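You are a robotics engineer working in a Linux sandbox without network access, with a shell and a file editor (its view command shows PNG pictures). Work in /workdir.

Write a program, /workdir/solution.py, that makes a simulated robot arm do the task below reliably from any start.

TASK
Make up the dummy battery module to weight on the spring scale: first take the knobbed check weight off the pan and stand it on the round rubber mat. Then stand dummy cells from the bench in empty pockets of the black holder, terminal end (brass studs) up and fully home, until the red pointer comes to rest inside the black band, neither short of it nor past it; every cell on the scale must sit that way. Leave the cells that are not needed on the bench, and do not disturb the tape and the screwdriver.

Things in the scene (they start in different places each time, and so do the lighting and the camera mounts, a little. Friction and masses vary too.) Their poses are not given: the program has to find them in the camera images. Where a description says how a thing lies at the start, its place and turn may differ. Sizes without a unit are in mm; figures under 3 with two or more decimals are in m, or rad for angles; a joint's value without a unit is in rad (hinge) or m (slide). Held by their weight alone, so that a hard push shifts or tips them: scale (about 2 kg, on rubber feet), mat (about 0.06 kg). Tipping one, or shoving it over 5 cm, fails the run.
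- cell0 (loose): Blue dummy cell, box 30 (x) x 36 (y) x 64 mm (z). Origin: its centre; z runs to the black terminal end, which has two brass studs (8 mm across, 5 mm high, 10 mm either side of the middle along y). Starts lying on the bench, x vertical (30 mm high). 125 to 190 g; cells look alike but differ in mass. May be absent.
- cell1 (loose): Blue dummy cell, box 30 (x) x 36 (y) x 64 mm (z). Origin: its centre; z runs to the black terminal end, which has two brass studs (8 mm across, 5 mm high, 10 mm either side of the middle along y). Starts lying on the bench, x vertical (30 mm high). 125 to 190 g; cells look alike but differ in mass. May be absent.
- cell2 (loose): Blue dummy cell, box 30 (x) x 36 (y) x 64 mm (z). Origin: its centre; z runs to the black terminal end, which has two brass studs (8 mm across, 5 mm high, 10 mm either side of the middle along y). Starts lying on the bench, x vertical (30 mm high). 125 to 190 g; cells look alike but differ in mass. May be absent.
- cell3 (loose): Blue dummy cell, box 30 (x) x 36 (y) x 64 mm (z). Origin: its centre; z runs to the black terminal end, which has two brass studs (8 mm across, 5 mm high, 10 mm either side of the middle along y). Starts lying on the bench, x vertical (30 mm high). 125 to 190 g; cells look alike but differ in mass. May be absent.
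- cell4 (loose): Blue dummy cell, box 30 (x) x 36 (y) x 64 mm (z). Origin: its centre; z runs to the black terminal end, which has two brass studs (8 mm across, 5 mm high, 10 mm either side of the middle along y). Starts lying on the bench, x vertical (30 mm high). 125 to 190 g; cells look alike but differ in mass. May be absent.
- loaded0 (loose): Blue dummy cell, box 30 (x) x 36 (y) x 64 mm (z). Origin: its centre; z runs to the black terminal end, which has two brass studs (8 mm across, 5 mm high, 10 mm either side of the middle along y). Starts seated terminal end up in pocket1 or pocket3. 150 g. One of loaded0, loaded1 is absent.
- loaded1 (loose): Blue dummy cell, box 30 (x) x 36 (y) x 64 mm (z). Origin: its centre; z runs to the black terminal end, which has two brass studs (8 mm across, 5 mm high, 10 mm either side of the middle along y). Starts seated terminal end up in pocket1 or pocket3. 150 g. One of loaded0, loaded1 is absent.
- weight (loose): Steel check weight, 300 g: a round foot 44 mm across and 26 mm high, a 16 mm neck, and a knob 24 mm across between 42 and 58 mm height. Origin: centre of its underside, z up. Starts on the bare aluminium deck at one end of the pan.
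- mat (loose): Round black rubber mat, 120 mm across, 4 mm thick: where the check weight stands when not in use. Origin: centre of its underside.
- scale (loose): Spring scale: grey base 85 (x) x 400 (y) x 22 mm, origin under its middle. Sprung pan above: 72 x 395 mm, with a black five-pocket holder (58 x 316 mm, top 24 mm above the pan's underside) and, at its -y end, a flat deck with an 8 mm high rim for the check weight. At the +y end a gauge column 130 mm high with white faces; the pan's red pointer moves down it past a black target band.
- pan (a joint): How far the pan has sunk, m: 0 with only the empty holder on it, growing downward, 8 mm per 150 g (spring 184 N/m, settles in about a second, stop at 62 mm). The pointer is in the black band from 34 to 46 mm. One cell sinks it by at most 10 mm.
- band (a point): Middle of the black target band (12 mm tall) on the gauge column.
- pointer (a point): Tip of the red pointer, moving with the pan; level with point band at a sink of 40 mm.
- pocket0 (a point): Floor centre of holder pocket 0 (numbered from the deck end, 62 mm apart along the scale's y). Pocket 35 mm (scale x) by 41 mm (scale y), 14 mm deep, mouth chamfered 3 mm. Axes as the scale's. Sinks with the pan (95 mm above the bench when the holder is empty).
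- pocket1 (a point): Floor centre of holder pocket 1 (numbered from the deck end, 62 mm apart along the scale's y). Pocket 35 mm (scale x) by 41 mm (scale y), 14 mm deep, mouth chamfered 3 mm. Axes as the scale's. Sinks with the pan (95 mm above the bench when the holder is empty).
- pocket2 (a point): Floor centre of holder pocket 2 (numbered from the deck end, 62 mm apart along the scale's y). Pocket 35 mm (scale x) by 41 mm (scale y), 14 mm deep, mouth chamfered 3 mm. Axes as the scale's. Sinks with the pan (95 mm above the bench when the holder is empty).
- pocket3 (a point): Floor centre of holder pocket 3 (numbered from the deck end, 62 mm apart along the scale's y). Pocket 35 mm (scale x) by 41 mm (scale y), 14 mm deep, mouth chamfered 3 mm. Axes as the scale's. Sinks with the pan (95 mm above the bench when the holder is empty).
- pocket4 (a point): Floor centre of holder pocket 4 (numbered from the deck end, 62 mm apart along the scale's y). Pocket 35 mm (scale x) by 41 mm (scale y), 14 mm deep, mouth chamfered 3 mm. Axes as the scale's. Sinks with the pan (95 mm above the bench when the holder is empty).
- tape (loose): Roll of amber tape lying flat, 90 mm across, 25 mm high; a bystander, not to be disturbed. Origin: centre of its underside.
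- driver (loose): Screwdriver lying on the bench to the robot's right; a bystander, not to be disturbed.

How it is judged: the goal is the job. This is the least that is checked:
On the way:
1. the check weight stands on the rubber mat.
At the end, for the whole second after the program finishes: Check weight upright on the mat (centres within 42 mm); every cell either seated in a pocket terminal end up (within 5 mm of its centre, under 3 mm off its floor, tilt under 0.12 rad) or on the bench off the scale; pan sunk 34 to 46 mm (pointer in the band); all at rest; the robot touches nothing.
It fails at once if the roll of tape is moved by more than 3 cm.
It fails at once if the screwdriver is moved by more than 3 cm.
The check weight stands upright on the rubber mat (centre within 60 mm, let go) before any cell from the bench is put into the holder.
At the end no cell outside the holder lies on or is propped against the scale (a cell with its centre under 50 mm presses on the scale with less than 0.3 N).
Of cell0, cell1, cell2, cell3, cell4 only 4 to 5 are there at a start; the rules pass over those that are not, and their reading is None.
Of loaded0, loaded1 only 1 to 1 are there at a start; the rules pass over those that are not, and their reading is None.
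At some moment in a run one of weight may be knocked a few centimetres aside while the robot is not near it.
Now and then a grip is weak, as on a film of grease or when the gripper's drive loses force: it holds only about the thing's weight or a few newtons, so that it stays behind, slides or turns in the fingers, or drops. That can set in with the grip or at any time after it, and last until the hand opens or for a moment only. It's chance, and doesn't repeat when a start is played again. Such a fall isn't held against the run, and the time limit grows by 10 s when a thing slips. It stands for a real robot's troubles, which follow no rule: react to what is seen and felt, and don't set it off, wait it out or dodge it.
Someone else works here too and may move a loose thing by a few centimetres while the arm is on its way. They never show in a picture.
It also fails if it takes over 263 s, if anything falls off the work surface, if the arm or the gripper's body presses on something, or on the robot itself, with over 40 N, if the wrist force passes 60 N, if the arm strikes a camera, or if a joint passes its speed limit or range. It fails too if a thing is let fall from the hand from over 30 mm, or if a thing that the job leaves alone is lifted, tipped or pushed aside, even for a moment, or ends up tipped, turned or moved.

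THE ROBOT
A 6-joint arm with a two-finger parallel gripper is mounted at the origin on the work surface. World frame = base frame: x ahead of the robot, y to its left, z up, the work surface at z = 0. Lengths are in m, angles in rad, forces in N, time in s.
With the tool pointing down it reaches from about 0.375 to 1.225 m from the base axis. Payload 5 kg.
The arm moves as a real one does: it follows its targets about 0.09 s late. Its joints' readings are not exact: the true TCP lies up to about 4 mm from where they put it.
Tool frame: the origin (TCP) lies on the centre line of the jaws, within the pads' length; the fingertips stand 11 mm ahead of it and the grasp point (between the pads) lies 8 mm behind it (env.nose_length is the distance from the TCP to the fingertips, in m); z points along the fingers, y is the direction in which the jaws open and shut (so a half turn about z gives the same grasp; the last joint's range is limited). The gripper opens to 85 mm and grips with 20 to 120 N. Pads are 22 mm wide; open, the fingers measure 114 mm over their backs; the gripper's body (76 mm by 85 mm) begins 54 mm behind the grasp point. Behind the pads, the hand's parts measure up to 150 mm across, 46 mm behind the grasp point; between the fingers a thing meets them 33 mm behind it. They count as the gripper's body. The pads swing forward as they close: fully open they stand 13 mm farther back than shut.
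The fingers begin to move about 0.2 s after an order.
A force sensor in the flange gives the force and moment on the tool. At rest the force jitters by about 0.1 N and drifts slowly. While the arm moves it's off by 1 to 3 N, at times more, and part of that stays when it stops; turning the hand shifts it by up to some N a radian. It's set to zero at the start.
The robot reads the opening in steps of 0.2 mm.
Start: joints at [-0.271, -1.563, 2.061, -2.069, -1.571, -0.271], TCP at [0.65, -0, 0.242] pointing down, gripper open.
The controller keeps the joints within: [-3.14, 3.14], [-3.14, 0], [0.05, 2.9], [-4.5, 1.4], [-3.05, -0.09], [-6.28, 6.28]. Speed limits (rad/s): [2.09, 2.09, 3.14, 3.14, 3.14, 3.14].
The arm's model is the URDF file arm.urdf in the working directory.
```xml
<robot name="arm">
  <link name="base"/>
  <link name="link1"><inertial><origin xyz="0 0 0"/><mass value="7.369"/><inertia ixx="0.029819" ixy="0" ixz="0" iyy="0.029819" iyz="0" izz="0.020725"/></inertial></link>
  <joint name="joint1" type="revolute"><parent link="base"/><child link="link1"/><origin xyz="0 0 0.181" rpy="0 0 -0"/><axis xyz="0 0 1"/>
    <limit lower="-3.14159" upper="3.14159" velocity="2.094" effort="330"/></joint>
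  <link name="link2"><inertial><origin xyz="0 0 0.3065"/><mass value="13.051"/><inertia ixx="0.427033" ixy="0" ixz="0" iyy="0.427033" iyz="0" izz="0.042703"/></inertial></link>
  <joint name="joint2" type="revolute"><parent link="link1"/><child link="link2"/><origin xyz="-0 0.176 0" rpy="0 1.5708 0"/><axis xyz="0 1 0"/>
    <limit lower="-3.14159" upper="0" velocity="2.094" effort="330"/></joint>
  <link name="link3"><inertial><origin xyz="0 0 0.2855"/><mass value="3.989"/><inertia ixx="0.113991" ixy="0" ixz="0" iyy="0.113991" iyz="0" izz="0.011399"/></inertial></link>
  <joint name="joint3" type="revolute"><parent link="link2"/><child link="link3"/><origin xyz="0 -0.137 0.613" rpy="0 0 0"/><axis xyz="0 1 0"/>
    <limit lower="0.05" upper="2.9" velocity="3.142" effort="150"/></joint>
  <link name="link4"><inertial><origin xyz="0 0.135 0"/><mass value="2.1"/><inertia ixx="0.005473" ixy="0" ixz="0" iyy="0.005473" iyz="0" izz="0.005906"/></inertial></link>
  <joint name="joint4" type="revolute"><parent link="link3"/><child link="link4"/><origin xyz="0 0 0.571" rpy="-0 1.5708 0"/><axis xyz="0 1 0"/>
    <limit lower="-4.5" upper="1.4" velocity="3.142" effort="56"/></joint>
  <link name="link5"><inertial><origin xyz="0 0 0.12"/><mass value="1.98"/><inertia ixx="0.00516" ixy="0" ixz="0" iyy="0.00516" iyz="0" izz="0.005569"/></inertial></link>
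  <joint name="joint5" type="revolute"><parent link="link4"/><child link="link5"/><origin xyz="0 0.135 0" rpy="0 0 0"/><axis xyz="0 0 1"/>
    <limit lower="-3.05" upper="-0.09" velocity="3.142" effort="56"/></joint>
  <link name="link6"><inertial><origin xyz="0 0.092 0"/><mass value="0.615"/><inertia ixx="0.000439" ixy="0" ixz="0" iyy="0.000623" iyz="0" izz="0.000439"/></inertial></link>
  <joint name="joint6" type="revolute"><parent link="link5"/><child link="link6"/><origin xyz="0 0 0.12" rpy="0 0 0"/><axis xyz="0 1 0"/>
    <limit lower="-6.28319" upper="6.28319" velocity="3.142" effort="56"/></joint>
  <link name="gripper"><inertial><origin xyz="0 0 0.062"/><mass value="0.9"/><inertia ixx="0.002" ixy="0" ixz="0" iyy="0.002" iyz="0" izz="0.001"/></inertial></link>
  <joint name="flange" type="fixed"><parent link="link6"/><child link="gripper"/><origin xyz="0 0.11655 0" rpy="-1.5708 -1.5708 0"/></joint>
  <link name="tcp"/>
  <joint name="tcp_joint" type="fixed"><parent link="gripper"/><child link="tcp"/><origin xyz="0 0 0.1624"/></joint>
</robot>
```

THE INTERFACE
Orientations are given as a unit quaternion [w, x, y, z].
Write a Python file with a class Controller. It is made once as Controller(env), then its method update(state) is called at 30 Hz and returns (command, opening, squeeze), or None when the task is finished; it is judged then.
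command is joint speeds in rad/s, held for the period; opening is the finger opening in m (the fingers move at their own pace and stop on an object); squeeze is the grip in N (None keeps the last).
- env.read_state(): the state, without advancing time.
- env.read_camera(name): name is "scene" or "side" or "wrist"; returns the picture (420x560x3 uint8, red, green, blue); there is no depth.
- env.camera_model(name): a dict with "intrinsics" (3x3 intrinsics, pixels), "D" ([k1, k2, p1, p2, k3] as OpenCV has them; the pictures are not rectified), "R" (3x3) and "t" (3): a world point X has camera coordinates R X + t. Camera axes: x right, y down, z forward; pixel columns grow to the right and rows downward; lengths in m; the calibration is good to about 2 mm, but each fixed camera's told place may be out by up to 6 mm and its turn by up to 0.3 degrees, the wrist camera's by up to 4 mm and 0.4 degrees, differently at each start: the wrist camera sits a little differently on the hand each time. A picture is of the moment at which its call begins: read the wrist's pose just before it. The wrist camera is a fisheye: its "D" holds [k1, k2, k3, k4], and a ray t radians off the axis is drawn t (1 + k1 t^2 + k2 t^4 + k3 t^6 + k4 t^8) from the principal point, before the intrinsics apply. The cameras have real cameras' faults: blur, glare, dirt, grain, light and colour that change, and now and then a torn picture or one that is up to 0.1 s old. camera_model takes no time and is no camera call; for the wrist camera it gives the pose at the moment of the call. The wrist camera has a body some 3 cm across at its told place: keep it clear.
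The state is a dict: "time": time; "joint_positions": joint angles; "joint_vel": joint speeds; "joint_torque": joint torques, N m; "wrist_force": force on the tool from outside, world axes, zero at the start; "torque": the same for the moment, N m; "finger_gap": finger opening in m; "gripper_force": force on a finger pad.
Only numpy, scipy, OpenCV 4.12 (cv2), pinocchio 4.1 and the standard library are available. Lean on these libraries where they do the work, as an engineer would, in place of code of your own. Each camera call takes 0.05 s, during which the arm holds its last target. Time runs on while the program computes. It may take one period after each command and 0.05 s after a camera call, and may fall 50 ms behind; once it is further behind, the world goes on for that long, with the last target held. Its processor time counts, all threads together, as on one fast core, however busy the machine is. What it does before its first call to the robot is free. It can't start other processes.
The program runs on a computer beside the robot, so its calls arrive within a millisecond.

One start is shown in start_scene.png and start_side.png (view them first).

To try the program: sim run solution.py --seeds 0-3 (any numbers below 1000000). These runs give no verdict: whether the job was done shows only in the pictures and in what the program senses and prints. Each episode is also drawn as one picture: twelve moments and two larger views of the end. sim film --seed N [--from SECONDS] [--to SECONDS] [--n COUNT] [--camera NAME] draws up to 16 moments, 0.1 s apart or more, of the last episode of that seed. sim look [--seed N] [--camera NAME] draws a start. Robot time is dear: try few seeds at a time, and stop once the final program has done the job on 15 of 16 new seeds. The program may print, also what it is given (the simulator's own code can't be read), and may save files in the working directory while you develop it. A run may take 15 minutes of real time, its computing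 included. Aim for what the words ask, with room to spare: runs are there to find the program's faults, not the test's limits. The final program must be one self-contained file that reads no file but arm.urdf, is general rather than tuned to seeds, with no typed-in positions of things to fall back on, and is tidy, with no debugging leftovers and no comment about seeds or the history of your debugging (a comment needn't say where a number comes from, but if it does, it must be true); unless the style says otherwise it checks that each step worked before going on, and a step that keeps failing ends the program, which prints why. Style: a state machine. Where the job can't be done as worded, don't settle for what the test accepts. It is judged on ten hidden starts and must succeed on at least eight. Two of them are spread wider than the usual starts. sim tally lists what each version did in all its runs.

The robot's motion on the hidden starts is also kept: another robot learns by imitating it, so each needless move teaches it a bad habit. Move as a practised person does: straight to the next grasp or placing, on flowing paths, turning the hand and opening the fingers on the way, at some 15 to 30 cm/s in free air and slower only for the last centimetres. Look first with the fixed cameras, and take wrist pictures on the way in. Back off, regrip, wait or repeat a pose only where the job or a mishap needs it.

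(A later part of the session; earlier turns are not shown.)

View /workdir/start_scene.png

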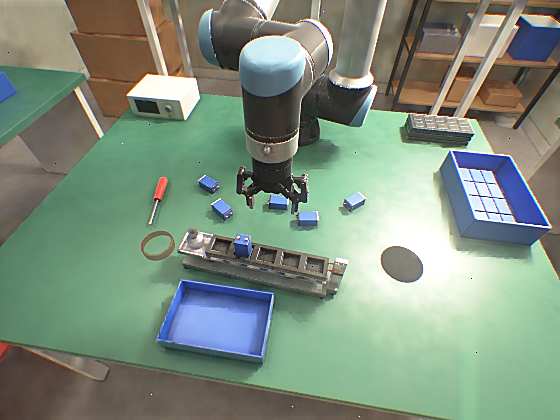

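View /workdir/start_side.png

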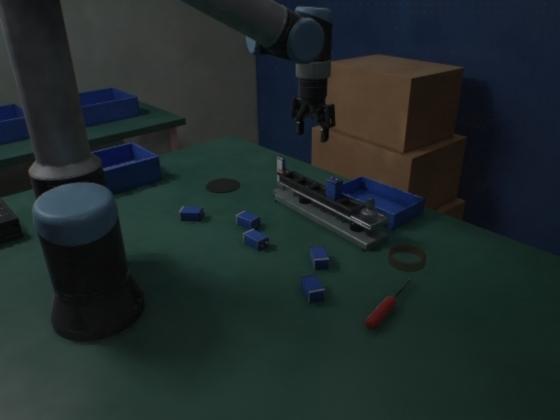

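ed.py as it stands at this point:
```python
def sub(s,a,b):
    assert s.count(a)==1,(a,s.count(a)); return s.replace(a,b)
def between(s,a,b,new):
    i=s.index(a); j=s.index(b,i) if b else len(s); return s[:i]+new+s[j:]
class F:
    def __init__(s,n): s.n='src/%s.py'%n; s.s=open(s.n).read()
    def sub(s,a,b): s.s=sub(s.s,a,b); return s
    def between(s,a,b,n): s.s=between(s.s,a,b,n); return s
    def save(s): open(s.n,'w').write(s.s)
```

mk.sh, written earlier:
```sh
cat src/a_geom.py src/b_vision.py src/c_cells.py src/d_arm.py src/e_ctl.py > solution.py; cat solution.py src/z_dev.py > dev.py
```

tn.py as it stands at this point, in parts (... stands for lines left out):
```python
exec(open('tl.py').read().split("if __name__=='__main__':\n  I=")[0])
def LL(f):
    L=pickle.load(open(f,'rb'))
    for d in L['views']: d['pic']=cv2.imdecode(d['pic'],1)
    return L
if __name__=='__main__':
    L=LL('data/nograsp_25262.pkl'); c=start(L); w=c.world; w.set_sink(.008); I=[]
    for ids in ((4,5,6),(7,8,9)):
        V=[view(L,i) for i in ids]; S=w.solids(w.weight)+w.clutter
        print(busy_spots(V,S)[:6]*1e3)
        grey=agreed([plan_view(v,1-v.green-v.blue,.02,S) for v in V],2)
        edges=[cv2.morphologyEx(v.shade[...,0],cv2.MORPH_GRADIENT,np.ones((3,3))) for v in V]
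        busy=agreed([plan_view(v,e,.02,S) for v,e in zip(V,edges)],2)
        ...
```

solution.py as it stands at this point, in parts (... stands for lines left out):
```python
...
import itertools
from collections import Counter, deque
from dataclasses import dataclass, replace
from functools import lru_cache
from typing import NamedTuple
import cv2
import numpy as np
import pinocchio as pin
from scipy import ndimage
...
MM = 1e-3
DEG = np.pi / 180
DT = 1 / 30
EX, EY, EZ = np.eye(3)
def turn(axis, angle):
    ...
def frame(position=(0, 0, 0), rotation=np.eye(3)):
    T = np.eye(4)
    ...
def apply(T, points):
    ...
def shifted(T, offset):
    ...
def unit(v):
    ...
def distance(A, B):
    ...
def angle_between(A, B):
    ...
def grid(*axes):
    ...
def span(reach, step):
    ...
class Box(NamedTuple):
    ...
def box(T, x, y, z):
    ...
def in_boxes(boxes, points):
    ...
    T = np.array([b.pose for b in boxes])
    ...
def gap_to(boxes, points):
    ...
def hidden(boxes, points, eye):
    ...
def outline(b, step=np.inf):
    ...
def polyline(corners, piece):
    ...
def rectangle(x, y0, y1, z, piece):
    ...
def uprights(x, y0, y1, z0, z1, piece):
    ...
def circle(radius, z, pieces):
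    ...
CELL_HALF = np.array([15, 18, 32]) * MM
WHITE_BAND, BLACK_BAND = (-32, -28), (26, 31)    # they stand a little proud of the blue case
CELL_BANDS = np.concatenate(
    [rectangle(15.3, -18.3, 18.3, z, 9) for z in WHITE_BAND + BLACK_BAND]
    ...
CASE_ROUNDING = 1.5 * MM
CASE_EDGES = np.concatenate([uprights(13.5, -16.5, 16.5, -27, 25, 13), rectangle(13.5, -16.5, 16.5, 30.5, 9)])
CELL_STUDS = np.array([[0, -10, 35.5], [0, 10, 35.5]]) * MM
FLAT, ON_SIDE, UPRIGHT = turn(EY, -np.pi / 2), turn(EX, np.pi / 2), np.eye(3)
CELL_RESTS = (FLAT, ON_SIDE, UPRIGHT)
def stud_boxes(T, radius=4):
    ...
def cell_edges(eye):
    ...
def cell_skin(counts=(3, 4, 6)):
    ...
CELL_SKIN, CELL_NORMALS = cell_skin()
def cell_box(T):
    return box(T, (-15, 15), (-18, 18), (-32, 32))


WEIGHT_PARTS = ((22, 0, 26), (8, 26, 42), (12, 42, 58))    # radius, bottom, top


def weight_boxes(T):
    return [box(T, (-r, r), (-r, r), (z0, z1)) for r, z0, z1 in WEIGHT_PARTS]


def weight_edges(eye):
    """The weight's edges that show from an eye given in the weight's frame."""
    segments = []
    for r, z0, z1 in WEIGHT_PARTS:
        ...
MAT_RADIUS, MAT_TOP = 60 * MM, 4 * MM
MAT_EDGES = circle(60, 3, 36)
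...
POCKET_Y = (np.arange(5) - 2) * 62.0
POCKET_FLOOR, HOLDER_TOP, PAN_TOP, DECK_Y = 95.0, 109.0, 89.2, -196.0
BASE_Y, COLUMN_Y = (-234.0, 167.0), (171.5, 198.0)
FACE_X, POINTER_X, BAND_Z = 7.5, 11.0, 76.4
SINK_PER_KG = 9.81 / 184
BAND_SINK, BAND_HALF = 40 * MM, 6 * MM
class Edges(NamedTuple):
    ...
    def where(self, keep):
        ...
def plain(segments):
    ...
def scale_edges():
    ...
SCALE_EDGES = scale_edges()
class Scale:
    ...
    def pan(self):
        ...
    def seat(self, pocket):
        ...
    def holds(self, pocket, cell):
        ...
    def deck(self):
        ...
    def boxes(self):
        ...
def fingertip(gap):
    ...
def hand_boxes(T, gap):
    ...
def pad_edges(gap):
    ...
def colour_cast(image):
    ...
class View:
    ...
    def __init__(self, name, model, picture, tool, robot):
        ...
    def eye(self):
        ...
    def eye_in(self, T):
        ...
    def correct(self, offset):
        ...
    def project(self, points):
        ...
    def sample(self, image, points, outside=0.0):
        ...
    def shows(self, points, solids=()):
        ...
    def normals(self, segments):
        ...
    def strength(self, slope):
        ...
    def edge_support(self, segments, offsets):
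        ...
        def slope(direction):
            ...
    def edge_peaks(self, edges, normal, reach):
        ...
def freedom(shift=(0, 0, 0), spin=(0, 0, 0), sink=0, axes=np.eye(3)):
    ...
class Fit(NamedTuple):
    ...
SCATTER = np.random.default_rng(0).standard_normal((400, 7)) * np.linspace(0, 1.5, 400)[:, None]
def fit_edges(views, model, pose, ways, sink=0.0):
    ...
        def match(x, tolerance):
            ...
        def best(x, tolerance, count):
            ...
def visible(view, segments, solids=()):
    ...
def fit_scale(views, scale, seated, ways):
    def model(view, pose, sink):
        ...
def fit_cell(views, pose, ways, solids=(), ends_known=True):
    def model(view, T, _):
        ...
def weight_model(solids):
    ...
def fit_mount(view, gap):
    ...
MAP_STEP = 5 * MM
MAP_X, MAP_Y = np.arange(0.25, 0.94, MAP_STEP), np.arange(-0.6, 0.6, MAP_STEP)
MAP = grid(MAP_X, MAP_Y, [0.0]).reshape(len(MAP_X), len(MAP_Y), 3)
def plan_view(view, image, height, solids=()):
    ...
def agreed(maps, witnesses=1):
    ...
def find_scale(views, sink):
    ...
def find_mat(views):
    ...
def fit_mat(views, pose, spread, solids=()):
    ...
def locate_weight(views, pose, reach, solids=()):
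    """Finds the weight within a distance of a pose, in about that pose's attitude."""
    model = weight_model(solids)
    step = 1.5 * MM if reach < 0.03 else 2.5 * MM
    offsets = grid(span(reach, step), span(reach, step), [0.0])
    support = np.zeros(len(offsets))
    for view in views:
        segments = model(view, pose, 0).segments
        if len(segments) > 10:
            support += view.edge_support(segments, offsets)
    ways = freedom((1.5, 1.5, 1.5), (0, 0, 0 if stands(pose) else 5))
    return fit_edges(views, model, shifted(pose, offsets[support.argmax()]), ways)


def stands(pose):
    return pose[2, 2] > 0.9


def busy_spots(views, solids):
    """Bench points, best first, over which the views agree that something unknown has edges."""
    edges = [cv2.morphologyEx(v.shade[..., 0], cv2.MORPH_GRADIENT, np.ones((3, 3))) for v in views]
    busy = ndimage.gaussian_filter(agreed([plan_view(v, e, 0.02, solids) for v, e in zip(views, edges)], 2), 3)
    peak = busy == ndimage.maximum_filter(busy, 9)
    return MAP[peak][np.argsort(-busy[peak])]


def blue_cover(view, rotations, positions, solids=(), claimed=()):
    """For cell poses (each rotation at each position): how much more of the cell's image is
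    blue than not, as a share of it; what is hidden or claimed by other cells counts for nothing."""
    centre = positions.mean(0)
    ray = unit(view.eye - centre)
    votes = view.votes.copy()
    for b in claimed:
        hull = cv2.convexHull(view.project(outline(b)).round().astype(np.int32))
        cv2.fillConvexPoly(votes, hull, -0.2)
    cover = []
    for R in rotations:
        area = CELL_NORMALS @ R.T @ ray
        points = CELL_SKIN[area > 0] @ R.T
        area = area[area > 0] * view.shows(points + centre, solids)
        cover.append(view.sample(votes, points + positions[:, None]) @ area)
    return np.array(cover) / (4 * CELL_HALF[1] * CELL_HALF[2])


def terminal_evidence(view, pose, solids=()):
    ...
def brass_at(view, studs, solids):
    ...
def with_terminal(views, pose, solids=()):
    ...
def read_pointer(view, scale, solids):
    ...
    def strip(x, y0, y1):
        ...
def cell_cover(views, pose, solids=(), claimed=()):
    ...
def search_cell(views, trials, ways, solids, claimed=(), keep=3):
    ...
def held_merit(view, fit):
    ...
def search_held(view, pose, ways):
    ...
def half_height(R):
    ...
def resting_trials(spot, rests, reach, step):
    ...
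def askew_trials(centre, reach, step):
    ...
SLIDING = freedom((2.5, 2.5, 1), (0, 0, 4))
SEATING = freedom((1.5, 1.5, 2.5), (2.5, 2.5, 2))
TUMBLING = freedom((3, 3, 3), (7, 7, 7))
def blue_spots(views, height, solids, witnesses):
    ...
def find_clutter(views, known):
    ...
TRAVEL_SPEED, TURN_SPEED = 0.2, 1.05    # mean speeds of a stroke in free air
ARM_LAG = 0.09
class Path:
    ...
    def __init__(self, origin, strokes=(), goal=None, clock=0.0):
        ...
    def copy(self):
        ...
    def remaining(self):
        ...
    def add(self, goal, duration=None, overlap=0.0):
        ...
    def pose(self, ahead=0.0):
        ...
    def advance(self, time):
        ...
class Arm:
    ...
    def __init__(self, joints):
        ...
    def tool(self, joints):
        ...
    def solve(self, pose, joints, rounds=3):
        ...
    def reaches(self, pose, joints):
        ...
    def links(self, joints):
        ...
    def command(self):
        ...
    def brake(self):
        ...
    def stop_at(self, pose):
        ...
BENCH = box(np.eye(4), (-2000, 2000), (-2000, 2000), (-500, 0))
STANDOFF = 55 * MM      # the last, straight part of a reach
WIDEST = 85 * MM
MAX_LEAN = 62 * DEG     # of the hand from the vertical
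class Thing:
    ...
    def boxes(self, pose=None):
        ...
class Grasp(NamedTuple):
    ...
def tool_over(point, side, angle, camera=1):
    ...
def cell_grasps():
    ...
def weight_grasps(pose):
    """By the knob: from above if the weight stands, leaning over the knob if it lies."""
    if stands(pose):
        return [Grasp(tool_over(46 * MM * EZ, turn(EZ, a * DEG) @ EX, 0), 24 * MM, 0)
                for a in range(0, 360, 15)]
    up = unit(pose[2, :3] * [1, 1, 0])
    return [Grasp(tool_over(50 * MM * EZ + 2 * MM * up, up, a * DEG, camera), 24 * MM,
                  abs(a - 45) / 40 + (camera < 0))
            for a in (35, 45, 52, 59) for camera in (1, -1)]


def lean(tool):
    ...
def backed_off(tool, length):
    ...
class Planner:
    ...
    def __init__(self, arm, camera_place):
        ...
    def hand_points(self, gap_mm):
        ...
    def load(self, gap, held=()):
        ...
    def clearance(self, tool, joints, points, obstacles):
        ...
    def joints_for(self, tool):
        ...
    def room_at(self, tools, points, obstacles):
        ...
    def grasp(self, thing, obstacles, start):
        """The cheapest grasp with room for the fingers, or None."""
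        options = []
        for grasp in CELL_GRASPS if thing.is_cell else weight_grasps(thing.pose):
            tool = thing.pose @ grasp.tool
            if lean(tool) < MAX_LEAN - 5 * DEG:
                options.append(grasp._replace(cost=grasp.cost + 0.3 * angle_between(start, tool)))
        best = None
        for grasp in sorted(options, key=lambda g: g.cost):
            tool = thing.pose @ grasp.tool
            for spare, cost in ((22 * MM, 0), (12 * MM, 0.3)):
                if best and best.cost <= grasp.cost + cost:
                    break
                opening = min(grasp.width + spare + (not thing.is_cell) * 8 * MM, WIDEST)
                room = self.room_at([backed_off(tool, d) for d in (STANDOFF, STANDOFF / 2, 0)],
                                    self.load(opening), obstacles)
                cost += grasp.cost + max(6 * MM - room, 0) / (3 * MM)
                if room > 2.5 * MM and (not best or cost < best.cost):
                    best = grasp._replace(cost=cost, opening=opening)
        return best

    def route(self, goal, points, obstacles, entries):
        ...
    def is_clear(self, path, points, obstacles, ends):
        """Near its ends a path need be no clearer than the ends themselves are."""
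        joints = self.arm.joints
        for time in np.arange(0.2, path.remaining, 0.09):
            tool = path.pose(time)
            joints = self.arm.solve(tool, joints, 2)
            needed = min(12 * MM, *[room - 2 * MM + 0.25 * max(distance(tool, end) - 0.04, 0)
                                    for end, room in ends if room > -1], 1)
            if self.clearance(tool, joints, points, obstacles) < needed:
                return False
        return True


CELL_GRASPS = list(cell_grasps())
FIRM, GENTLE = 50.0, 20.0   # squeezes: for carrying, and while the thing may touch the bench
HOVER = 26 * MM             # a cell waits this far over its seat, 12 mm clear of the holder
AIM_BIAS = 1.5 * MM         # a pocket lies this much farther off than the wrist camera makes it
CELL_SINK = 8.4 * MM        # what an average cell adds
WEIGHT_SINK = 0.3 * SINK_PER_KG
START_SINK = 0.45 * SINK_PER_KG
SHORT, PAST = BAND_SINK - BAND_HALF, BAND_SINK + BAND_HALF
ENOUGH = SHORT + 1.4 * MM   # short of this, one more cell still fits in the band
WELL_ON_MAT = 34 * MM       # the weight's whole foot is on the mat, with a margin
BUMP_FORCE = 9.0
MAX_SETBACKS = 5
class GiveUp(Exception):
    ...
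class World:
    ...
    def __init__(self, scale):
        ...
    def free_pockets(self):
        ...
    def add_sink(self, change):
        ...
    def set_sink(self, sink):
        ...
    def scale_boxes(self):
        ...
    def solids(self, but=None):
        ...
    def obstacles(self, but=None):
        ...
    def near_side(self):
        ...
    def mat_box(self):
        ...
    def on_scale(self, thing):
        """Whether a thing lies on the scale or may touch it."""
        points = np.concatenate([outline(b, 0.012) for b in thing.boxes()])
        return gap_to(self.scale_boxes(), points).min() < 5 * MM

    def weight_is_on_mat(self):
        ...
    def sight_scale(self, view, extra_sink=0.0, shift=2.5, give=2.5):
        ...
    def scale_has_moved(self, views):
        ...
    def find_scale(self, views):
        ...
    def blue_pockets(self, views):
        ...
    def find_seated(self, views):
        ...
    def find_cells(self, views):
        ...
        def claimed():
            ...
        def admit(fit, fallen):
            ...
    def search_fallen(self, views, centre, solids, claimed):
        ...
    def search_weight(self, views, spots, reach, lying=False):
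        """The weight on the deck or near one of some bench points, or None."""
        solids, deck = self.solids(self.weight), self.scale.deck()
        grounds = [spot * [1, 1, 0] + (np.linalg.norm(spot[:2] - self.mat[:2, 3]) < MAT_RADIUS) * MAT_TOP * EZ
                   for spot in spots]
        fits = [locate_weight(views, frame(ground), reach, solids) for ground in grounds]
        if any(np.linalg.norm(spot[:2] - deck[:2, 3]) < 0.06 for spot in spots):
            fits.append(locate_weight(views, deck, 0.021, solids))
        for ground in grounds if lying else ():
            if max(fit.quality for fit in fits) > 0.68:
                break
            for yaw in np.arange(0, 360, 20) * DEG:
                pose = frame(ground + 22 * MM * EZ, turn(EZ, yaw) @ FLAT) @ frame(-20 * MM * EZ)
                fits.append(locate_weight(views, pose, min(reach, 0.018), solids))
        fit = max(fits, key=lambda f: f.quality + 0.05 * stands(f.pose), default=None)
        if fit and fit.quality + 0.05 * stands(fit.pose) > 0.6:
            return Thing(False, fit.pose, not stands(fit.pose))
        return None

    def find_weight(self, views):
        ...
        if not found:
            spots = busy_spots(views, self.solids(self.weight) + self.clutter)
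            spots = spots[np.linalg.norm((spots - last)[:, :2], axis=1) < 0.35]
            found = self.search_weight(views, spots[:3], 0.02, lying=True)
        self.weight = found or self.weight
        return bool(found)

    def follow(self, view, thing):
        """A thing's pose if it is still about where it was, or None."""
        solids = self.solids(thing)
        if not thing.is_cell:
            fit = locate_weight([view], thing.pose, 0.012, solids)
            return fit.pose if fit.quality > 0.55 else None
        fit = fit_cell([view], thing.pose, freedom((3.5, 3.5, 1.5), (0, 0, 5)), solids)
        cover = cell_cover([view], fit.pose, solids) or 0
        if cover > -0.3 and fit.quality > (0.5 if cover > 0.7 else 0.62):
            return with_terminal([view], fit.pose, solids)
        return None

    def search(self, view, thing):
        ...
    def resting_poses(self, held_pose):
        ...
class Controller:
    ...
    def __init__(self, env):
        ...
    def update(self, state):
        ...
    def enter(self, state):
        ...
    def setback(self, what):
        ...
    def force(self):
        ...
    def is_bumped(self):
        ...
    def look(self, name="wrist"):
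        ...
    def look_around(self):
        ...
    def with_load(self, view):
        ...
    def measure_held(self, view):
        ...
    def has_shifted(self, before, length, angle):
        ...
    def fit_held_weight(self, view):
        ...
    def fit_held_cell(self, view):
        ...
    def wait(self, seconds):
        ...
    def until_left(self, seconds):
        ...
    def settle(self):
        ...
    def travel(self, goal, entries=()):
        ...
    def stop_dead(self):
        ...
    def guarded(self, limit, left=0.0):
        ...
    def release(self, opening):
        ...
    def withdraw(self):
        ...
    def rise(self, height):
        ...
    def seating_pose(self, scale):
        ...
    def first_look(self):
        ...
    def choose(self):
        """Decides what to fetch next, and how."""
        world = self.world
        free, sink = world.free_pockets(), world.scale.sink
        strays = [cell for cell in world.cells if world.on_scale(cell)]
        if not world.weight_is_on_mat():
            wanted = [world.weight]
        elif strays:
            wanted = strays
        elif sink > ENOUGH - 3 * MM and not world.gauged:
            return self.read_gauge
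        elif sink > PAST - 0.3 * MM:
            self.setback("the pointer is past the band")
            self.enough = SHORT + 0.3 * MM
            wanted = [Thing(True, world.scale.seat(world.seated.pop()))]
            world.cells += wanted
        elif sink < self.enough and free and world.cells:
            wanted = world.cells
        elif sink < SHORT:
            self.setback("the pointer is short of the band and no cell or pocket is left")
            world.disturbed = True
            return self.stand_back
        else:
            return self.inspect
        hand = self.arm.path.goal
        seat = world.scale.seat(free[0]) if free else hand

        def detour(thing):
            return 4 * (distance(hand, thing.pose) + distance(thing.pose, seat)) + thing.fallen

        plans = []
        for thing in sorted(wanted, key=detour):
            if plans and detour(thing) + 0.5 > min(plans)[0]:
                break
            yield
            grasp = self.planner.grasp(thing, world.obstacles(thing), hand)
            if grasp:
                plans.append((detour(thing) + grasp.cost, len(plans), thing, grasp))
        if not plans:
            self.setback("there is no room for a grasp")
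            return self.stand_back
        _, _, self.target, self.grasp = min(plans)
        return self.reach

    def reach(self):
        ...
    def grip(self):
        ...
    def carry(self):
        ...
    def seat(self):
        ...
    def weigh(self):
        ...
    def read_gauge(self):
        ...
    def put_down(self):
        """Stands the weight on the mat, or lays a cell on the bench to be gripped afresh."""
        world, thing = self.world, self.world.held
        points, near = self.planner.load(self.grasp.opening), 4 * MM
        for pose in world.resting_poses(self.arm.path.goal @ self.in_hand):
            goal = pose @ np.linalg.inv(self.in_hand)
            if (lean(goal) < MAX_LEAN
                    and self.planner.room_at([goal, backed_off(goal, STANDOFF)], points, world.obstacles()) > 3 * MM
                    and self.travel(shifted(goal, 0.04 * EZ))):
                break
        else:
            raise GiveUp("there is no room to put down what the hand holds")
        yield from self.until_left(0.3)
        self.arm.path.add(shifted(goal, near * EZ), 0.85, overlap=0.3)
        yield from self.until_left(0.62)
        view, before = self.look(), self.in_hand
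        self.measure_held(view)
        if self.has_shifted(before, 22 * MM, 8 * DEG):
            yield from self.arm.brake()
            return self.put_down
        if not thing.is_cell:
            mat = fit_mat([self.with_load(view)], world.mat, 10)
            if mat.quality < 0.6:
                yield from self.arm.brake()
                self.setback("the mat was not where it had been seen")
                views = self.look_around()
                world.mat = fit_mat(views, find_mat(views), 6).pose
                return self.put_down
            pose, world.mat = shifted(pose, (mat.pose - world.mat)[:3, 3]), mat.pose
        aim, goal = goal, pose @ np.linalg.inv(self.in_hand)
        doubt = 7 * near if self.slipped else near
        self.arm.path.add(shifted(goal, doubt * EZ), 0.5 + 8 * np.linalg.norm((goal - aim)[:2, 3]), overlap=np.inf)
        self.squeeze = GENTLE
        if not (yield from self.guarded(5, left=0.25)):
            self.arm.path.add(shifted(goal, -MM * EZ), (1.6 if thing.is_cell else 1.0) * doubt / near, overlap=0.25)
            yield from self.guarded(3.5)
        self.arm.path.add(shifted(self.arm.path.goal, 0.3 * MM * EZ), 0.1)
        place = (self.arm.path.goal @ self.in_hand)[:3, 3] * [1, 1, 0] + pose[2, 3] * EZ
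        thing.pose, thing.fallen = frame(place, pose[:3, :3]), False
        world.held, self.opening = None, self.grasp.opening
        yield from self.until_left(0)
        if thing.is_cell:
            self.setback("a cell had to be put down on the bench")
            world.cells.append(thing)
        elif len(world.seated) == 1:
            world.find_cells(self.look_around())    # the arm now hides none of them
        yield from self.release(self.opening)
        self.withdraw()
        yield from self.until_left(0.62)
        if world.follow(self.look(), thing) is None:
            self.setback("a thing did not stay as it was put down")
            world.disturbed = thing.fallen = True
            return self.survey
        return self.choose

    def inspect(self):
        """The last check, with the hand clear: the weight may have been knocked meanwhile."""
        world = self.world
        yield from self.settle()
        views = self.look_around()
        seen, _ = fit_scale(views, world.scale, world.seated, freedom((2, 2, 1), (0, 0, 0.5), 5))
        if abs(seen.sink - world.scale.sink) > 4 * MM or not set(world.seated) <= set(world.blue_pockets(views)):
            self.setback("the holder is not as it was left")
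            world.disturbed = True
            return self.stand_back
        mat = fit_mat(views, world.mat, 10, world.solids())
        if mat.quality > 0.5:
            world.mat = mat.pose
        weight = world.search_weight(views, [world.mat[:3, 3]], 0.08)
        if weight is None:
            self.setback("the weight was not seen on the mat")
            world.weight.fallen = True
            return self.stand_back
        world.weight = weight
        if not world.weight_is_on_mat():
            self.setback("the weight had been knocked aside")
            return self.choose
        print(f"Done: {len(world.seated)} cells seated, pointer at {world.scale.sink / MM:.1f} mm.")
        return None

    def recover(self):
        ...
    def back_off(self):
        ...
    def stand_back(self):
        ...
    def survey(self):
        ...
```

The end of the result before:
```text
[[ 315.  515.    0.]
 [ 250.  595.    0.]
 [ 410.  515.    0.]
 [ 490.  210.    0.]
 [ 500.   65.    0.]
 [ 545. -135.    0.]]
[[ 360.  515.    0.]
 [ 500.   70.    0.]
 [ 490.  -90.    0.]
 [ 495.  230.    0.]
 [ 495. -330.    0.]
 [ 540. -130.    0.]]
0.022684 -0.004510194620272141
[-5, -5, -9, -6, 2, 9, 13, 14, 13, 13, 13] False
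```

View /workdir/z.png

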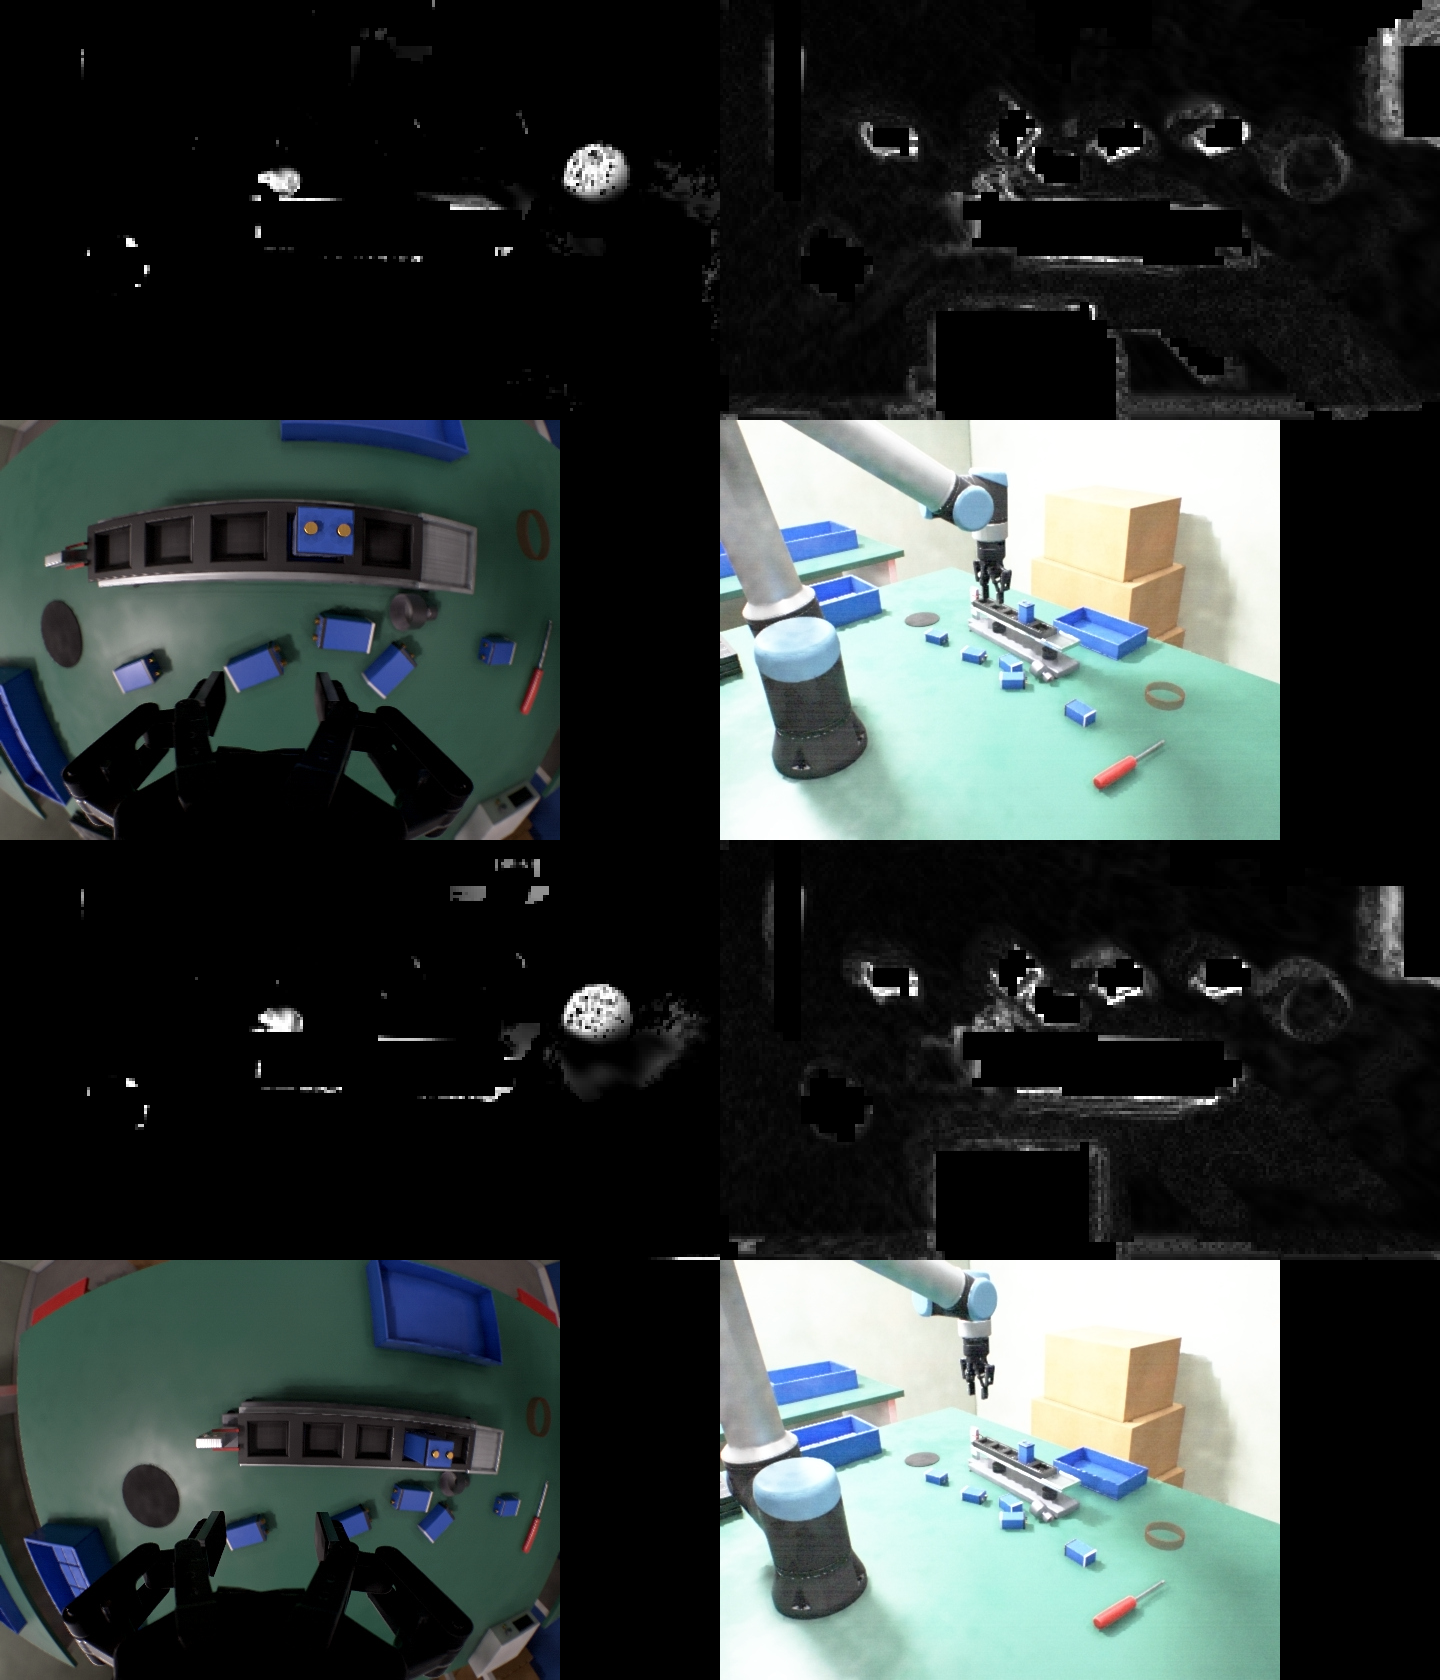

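```bash
cd /workdir && cat > p14.py <<'E'
from ed import *
b=F('b_vision')
b.between("def busy_spots","def blue_cover",'''def grey_spots(views, solids):
    """Bench points, best first, over which the views agree on something unknown and grey."""
    grey = ndimage.gaussian_filter(agreed([plan_view(v, 1 - v.green - v.blue, 0.02, solids) for v in views], 2), 3)
    peak = (grey == ndimage.maximum_filter(grey, 9)) & (grey > 0.15)
    return MAP[peak][np.argsort(-grey[peak])]


''').save()
d=F('d_arm')
d.between("    up = unit(pose[2, :3] * [1, 1, 0])","def lean",'''    grasps = []
    for angle, roll, camera in itertools.product((35, 45, 52, 59), (0, 20, -20, 40, -40), (1, -1)):
        up = turn(EZ, roll * DEG) @ unit(pose[2, :3] * [1, 1, 0])
        grasps.append(Grasp(tool_over(50 * MM * EZ + 2 * MM * up, up, angle * DEG, camera), 24 * MM,
                            (abs(angle - 45) + abs(roll)) / 40 + (camera < 0)))
    return grasps


''').sub("*[room - 2 * MM + 0.25","*[room - (2 if room > 0 else 8) * MM + 0.25")
d.sub("for spare, cost in ((22 * MM, 0), (12 * MM, 0.3)):","for spare, cost in ((22 * MM + (not thing.is_cell) * 8 * MM, 0), (12 * MM, 0.3)):").sub("grasp.width + spare + (not thing.is_cell) * 8 * MM,","grasp.width + spare,").save()
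e=F('e_ctl')
e.between("        fit = max(fits, key=lambda f: f.quality + 0.05","    def follow",'''        fits = [fit for fit in fits if fit.edges > 8 and gap_to(solids, apply(fit.pose, 13 * MM * EZ)[None])[0] > 0.01]
        fit = max(fits, key=lambda f: f.quality + 0.05 * stands(f.pose), default=None)
        if fit and fit.quality + 0.05 * stands(fit.pose) > 0.6:
            return Thing(False, fit.pose, not stands(fit.pose))
        return None

    def find_mat(self, views):
        mat = fit_mat(views, self.mat, 12, self.solids())
        if mat.quality < 0.55:
            mat = fit_mat(views, find_mat(views), 6, self.solids())
        if mat.quality > 0.5:
            self.mat = mat.pose

    def find_weight(self, views):
        """Finds the weight after a fall; whether that worked."""
        self.find_mat(views)
        last = self.weight.pose[:3, 3]
        spots = [spot for spot in grey_spots(views, self.solids(self.weight) + self.clutter)
                 if np.linalg.norm((spot - last)[:2]) < 0.4 and np.linalg.norm(spot - self.mat[:3, 3]) > 0.045]
        on_mat = self.mat[:3, 3] + grid(span(0.03, 0.03), span(0.03, 0.03), [0.0])
        found = (self.search_weight(views, spots[:2], 0.02, lying=True) or self.search_weight(views, [last], 0.07)
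                 or self.search_weight(views, on_mat, 0.02, lying=True))
        self.weight = found or self.weight
        return bool(found)

''')
e.sub("            if max(fit.quality for fit in fits) > 0.68:","            if any(fit.quality > 0.68 for fit in fits):")
e.sub("""                views = self.look_around()
                world.mat = fit_mat(views, find_mat(views), 6).pose
""","""                world.find_mat([self.with_load(view) for view in self.look_around()])
""")
e.sub("""        mat = fit_mat(views, world.mat, 10, world.solids())
        if mat.quality > 0.5:
            world.mat = mat.pose
""","""        world.find_mat(views)
""")
e.between('        """Whether a thing lies on the scale or may touch it."""',"        points = np.concatenate([outline(b, 0.012)",'''        """Whether a thing lies on the scale or may be propped against it."""
        R, height = thing.pose[:3, :3], thing.pose[2, 3]
        if thing.is_cell and np.abs(R[2]).max() > np.cos(4 * DEG) and height < half_height(R) + 6 * MM:
            return False
''')
e.sub("""            self.setback("there is no room for a grasp")
""","""            self.setback("there is no room for a grasp")
            world.disturbed = wanted[0].fallen = True
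""")
e.save()
E
python3 p14.py; sh mk.sh; cat > tn2.py <<'E'
exec(open('tn.py').read().split("if __name__=='__main__':\n    L=LL")[0])
L=LL('data/nograsp_25262.pkl'); c=start(L); w=c.world; w.set_sink(.008); I=[]
for ids in ((4,5,6),(7,8,9)):
    V=[view(L,i) for i in ids]; w.weight=Thing(False,frame((.528,-.08,.1)),True); t=time.process_time(); print(w.find_weight(V),w.weight.pose[:3],time.process_time()-t)
    for v in V: I.append(draw(v,weight_model(w.solids(w.weight))(v,w.weight.pose,0).segments,size=(400,400),pad=10))
    print([fit_edges([v],weight_model(w.solids(w.weight)),w.weight.pose,freedom((1,1,1)))[2:] for v in V])
    t=time.process_time(); g=c.planner.grasp(w.weight,w.obstacles(w.weight),c.arm.path.goal); print(g and (g.cost,g.opening,lean(w.weight.pose@g.tool)/DEG),time.process_time()-t)
    print([round(1e3*c.planner.room_at([backed_off(w.weight.pose@g.tool,d) for d in (.055,.027,0)],c.planner.load(.036),w.obstacles(w.weight))) for g in weight_grasps(w.weight.pose)])
sheet(I,3)
E
python3 tn2.py
```

View /workdir/z.png

```text
False [[ 1.    0.    0.    0.53]
 [ 0.    1.    0.   -0.08]
 [ 0.    0.    1.    0.1 ]] 6.598986838000001
[(np.float64(0.249454139730099), np.float64(38.93254984589161)), (np.float64(0.5074878932484852), np.float64(11.072186042209687)), (np.float64(0.4679763133115228), np.float64(10.345437295693316))]
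(np.float64(3.3408849346620646e-05), 0.054, np.float64(0.0)) 0.004382834999999474
[58, 54, 49, 47, 46, 46, 47, 46, 46, 48, 51, 55, 58, 54, 49, 47, 46, 46, 47, 46, 46, 48, 51, 55]
False [[ 1.    0.    0.    0.53]
 [ 0.    1.    0.   -0.08]
 [ 0.    0.    1.    0.1 ]] 6.489305936000001
[(np.float64(0.15677896431483893), np.float64(22.31969030048845)), (np.float64(0.46820458560332495), np.float64(11.072285592140606)), (np.float64(0.4647329596238026), np.float64(10.345471683233322))]
(np.float64(3.3408849346620646e-05), 0.054, np.float64(0.0)) 0.0039462149999991425
[58, 54, 49, 47, 46, 46, 47, 46, 46, 48, 51, 55, 58, 54, 49, 47, 46, 46, 47, 46, 46, 48, 51, 55]
```

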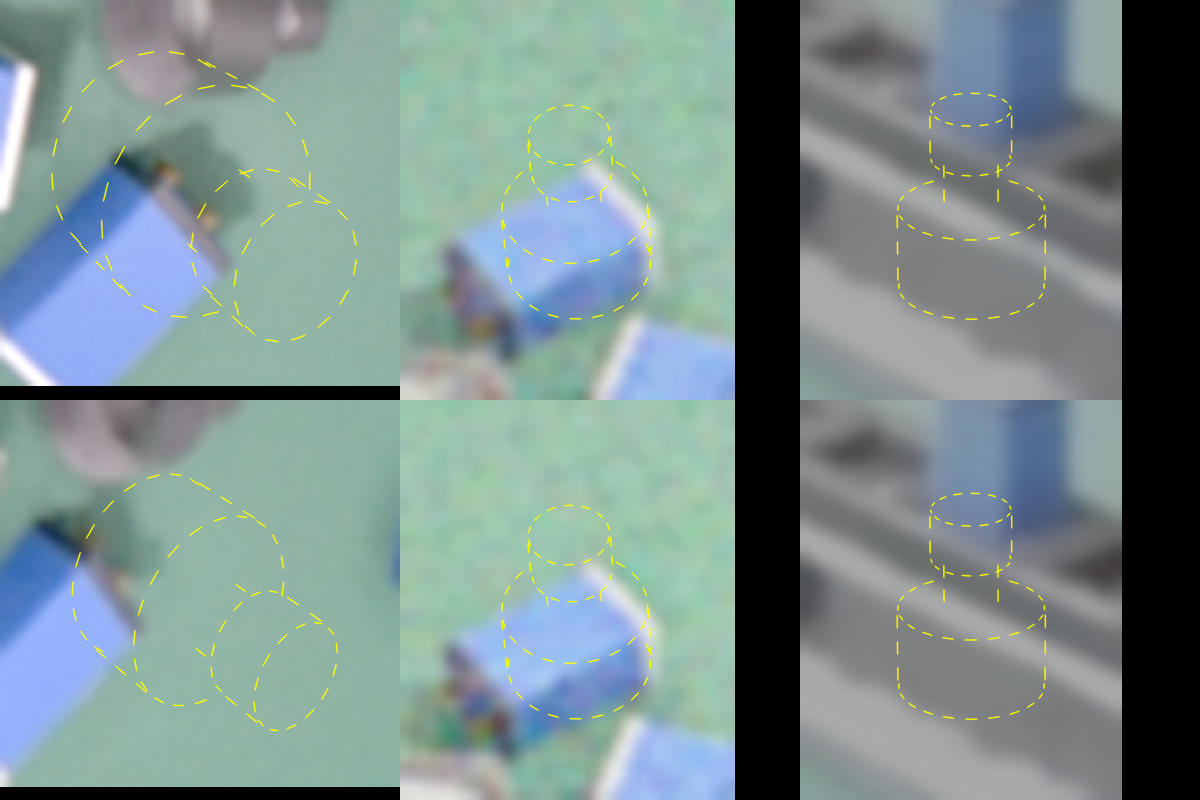

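```bash
cd /workdir && cat > tn3.py <<'E'
exec(open('tn.py').read().split("if __name__=='__main__':\n    L=LL")[0])
L=LL('data/nograsp_25262.pkl'); c=start(L); w=c.world; w.set_sink(.008); I=[]
for ids in ((4,5,6),(7,8,9)):
    V=[view(L,i) for i in ids]; S=w.solids(w.weight); sp=grey_spots(V,S+w.clutter); print(sp[:4]*1e3); sp=sp[np.abs(sp[:,1])<.2]
    F=[locate_weight(V,frame(sp[0]+.022*EZ,turn(EZ,y*DEG)@FLAT)@frame(-.02*EZ),.018,S) for y in range(0,360,20)]
    print([round(float(f.quality),2) for f in F]); f=max(F,key=lambda f:f.quality); print(f.pose[:3])
    for v in V: I.append(draw(v,weight_model(S)(v,f.pose,0).segments,size=(500,500),pad=14))
    print([fit_edges([v],weight_model(S),f.pose,freedom((1,1,1)))[2:] for v in V])
sheet(I,3)
E
python3 tn3.py
```

View /workdir/z.png

```text
[[ 530.  390.    0.]
 [ 545. -130.    0.]
 [ 585.  175.    0.]
 [ 645. -385.    0.]]
[0.51, 0.49, 0.44, 0.52, 0.54, 0.5, 0.5, 0.43, 0.49, 0.46, 0.47, 0.5, 0.49, 0.44, 0.52, 0.48, 0.52, 0.48]
[[ 0.   -1.   -0.09  0.54]
 [ 0.    0.09 -1.   -0.11]
 [ 1.    0.    0.    0.02]]
[(np.float64(0.5462371521737289), np.float64(24.964881129142103)), (np.float64(0.6251035352627736), np.float64(2.846024914704733)), (np.float64(0.5104177401695122), np.float64(11.719130487418118))]
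[[ 525.  390.    0.]
 [ 545. -135.    0.]
 [ 935.  595.    0.]
 [ 335.  295.    0.]]
[0.49, 0.5, 0.46, 0.47, 0.54, 0.55, 0.51, 0.49, 0.46, 0.46, 0.45, 0.47, 0.5, 0.44, 0.53, 0.5, 0.52, 0.47]
[[-0.   -0.99  0.13  0.54]
 [ 0.   -0.13 -0.99 -0.11]
 [ 1.    0.    0.    0.02]]
[(np.float64(0.5894573439931744), np.float64(14.782797082359743)), (np.float64(0.47908631341714986), np.float64(2.2680574454430564)), (np.float64(0.5269466470227234), np.float64(10.346375551600905))]
```

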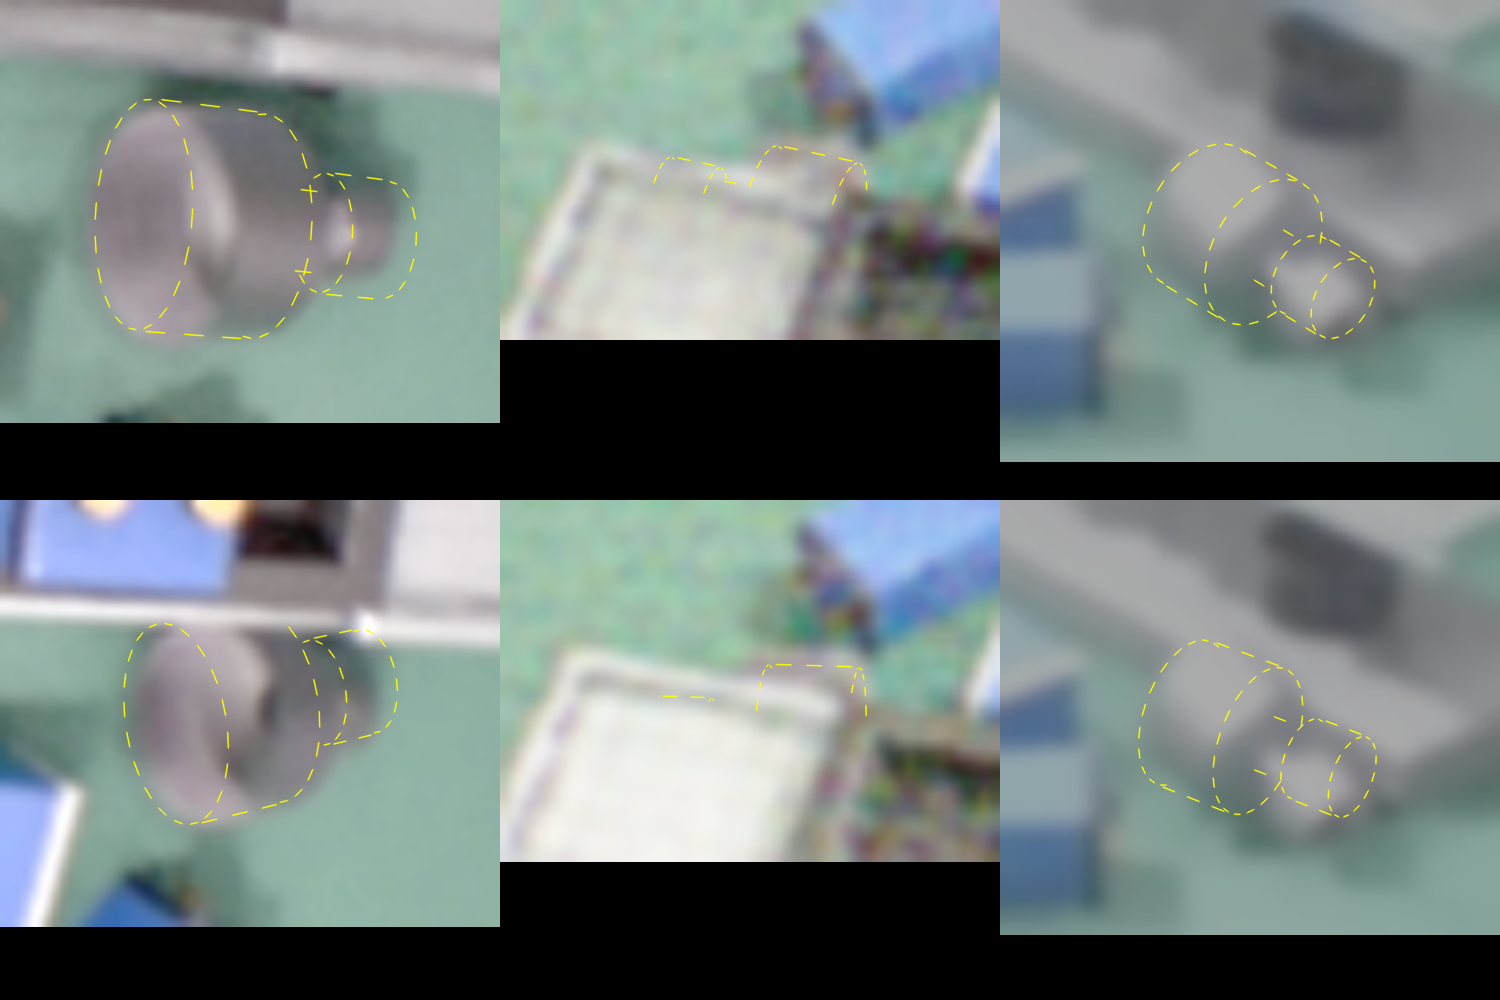

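```bash
cd /workdir && cat > p15.py <<'E'
from ed import *
a=F('a_geom')
a.sub("\n\ndef weight_boxes(T):","""
TIPPED_DIP = np.arctan2(22 - 12, 58 - 26)    # tipped over, it rests on the top rims of foot and knob
TIPPED = frame(22 * MM * np.cos(TIPPED_DIP) * EZ, turn(EY, -TIPPED_DIP) @ FLAT) @ frame(-26 * MM * EZ)


def weight_boxes(T):""").save()
e=F('e_ctl')
e.sub("pose = frame(ground + 22 * MM * EZ, turn(EZ, yaw) @ FLAT) @ frame(-20 * MM * EZ)","pose = frame(ground, turn(EZ, yaw)) @ TIPPED").save()
d=F('d_arm')
d.sub("(35, 45, 52, 59), (0, 20","(52, 60), (0, 20").sub("50 * MM * EZ + 2 * MM * up","49 * MM * EZ + 6 * MM * up").sub("(abs(angle - 45) + abs(roll)) / 40","abs(roll) / 40").save()
b=F('b_vision')
b.sub("ways = freedom((1.5, 1.5, 1.5), (0, 0, 0 if stands(pose) else 5))","ways = freedom((1.5, 1.5, 1.5), (0, 0, 0) if stands(pose) else (1.5, 1.5, 6))").save()
E
python3 p15.py; sh mk.sh; python3 tn2.py
```

View /workdir/z.png

```text
True [[-0.02 -1.   -0.04  0.54]
 [-0.29  0.04 -0.96 -0.11]
 [ 0.96 -0.   -0.29  0.03]] 0.6466718560000002
[(np.float64(0.8142830260852151), np.float64(23.695068151687185)), (np.float64(0.6496205371594052), np.float64(2.837199748853989)), (np.float64(0.6626597408400751), np.float64(10.236720155872314))]
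None 0.03533215099999998
[-4, -4, -2, -6, -6, -6, -13, -13, -13, -13, -3, -3, -3, -6, -6, -6, -9, -9, -10, -10]
True [[ 0.03 -1.    0.09  0.54]
 [-0.3  -0.1  -0.95 -0.11]
 [ 0.95  0.   -0.3   0.03]] 0.980532642
[(np.float64(0.69899184191237), np.float64(14.024968732357028)), (np.float64(0.5645604818555316), np.float64(2.1527403297755807)), (np.float64(0.6051622118822408), np.float64(10.289584426622705))]
None 0.02968232500000001
[-8, -8, -5, -5, -6, -6, -13, -13, -13, -13, -7, -7, -5, -5, -6, -6, -9, -9, -10, -10]
```

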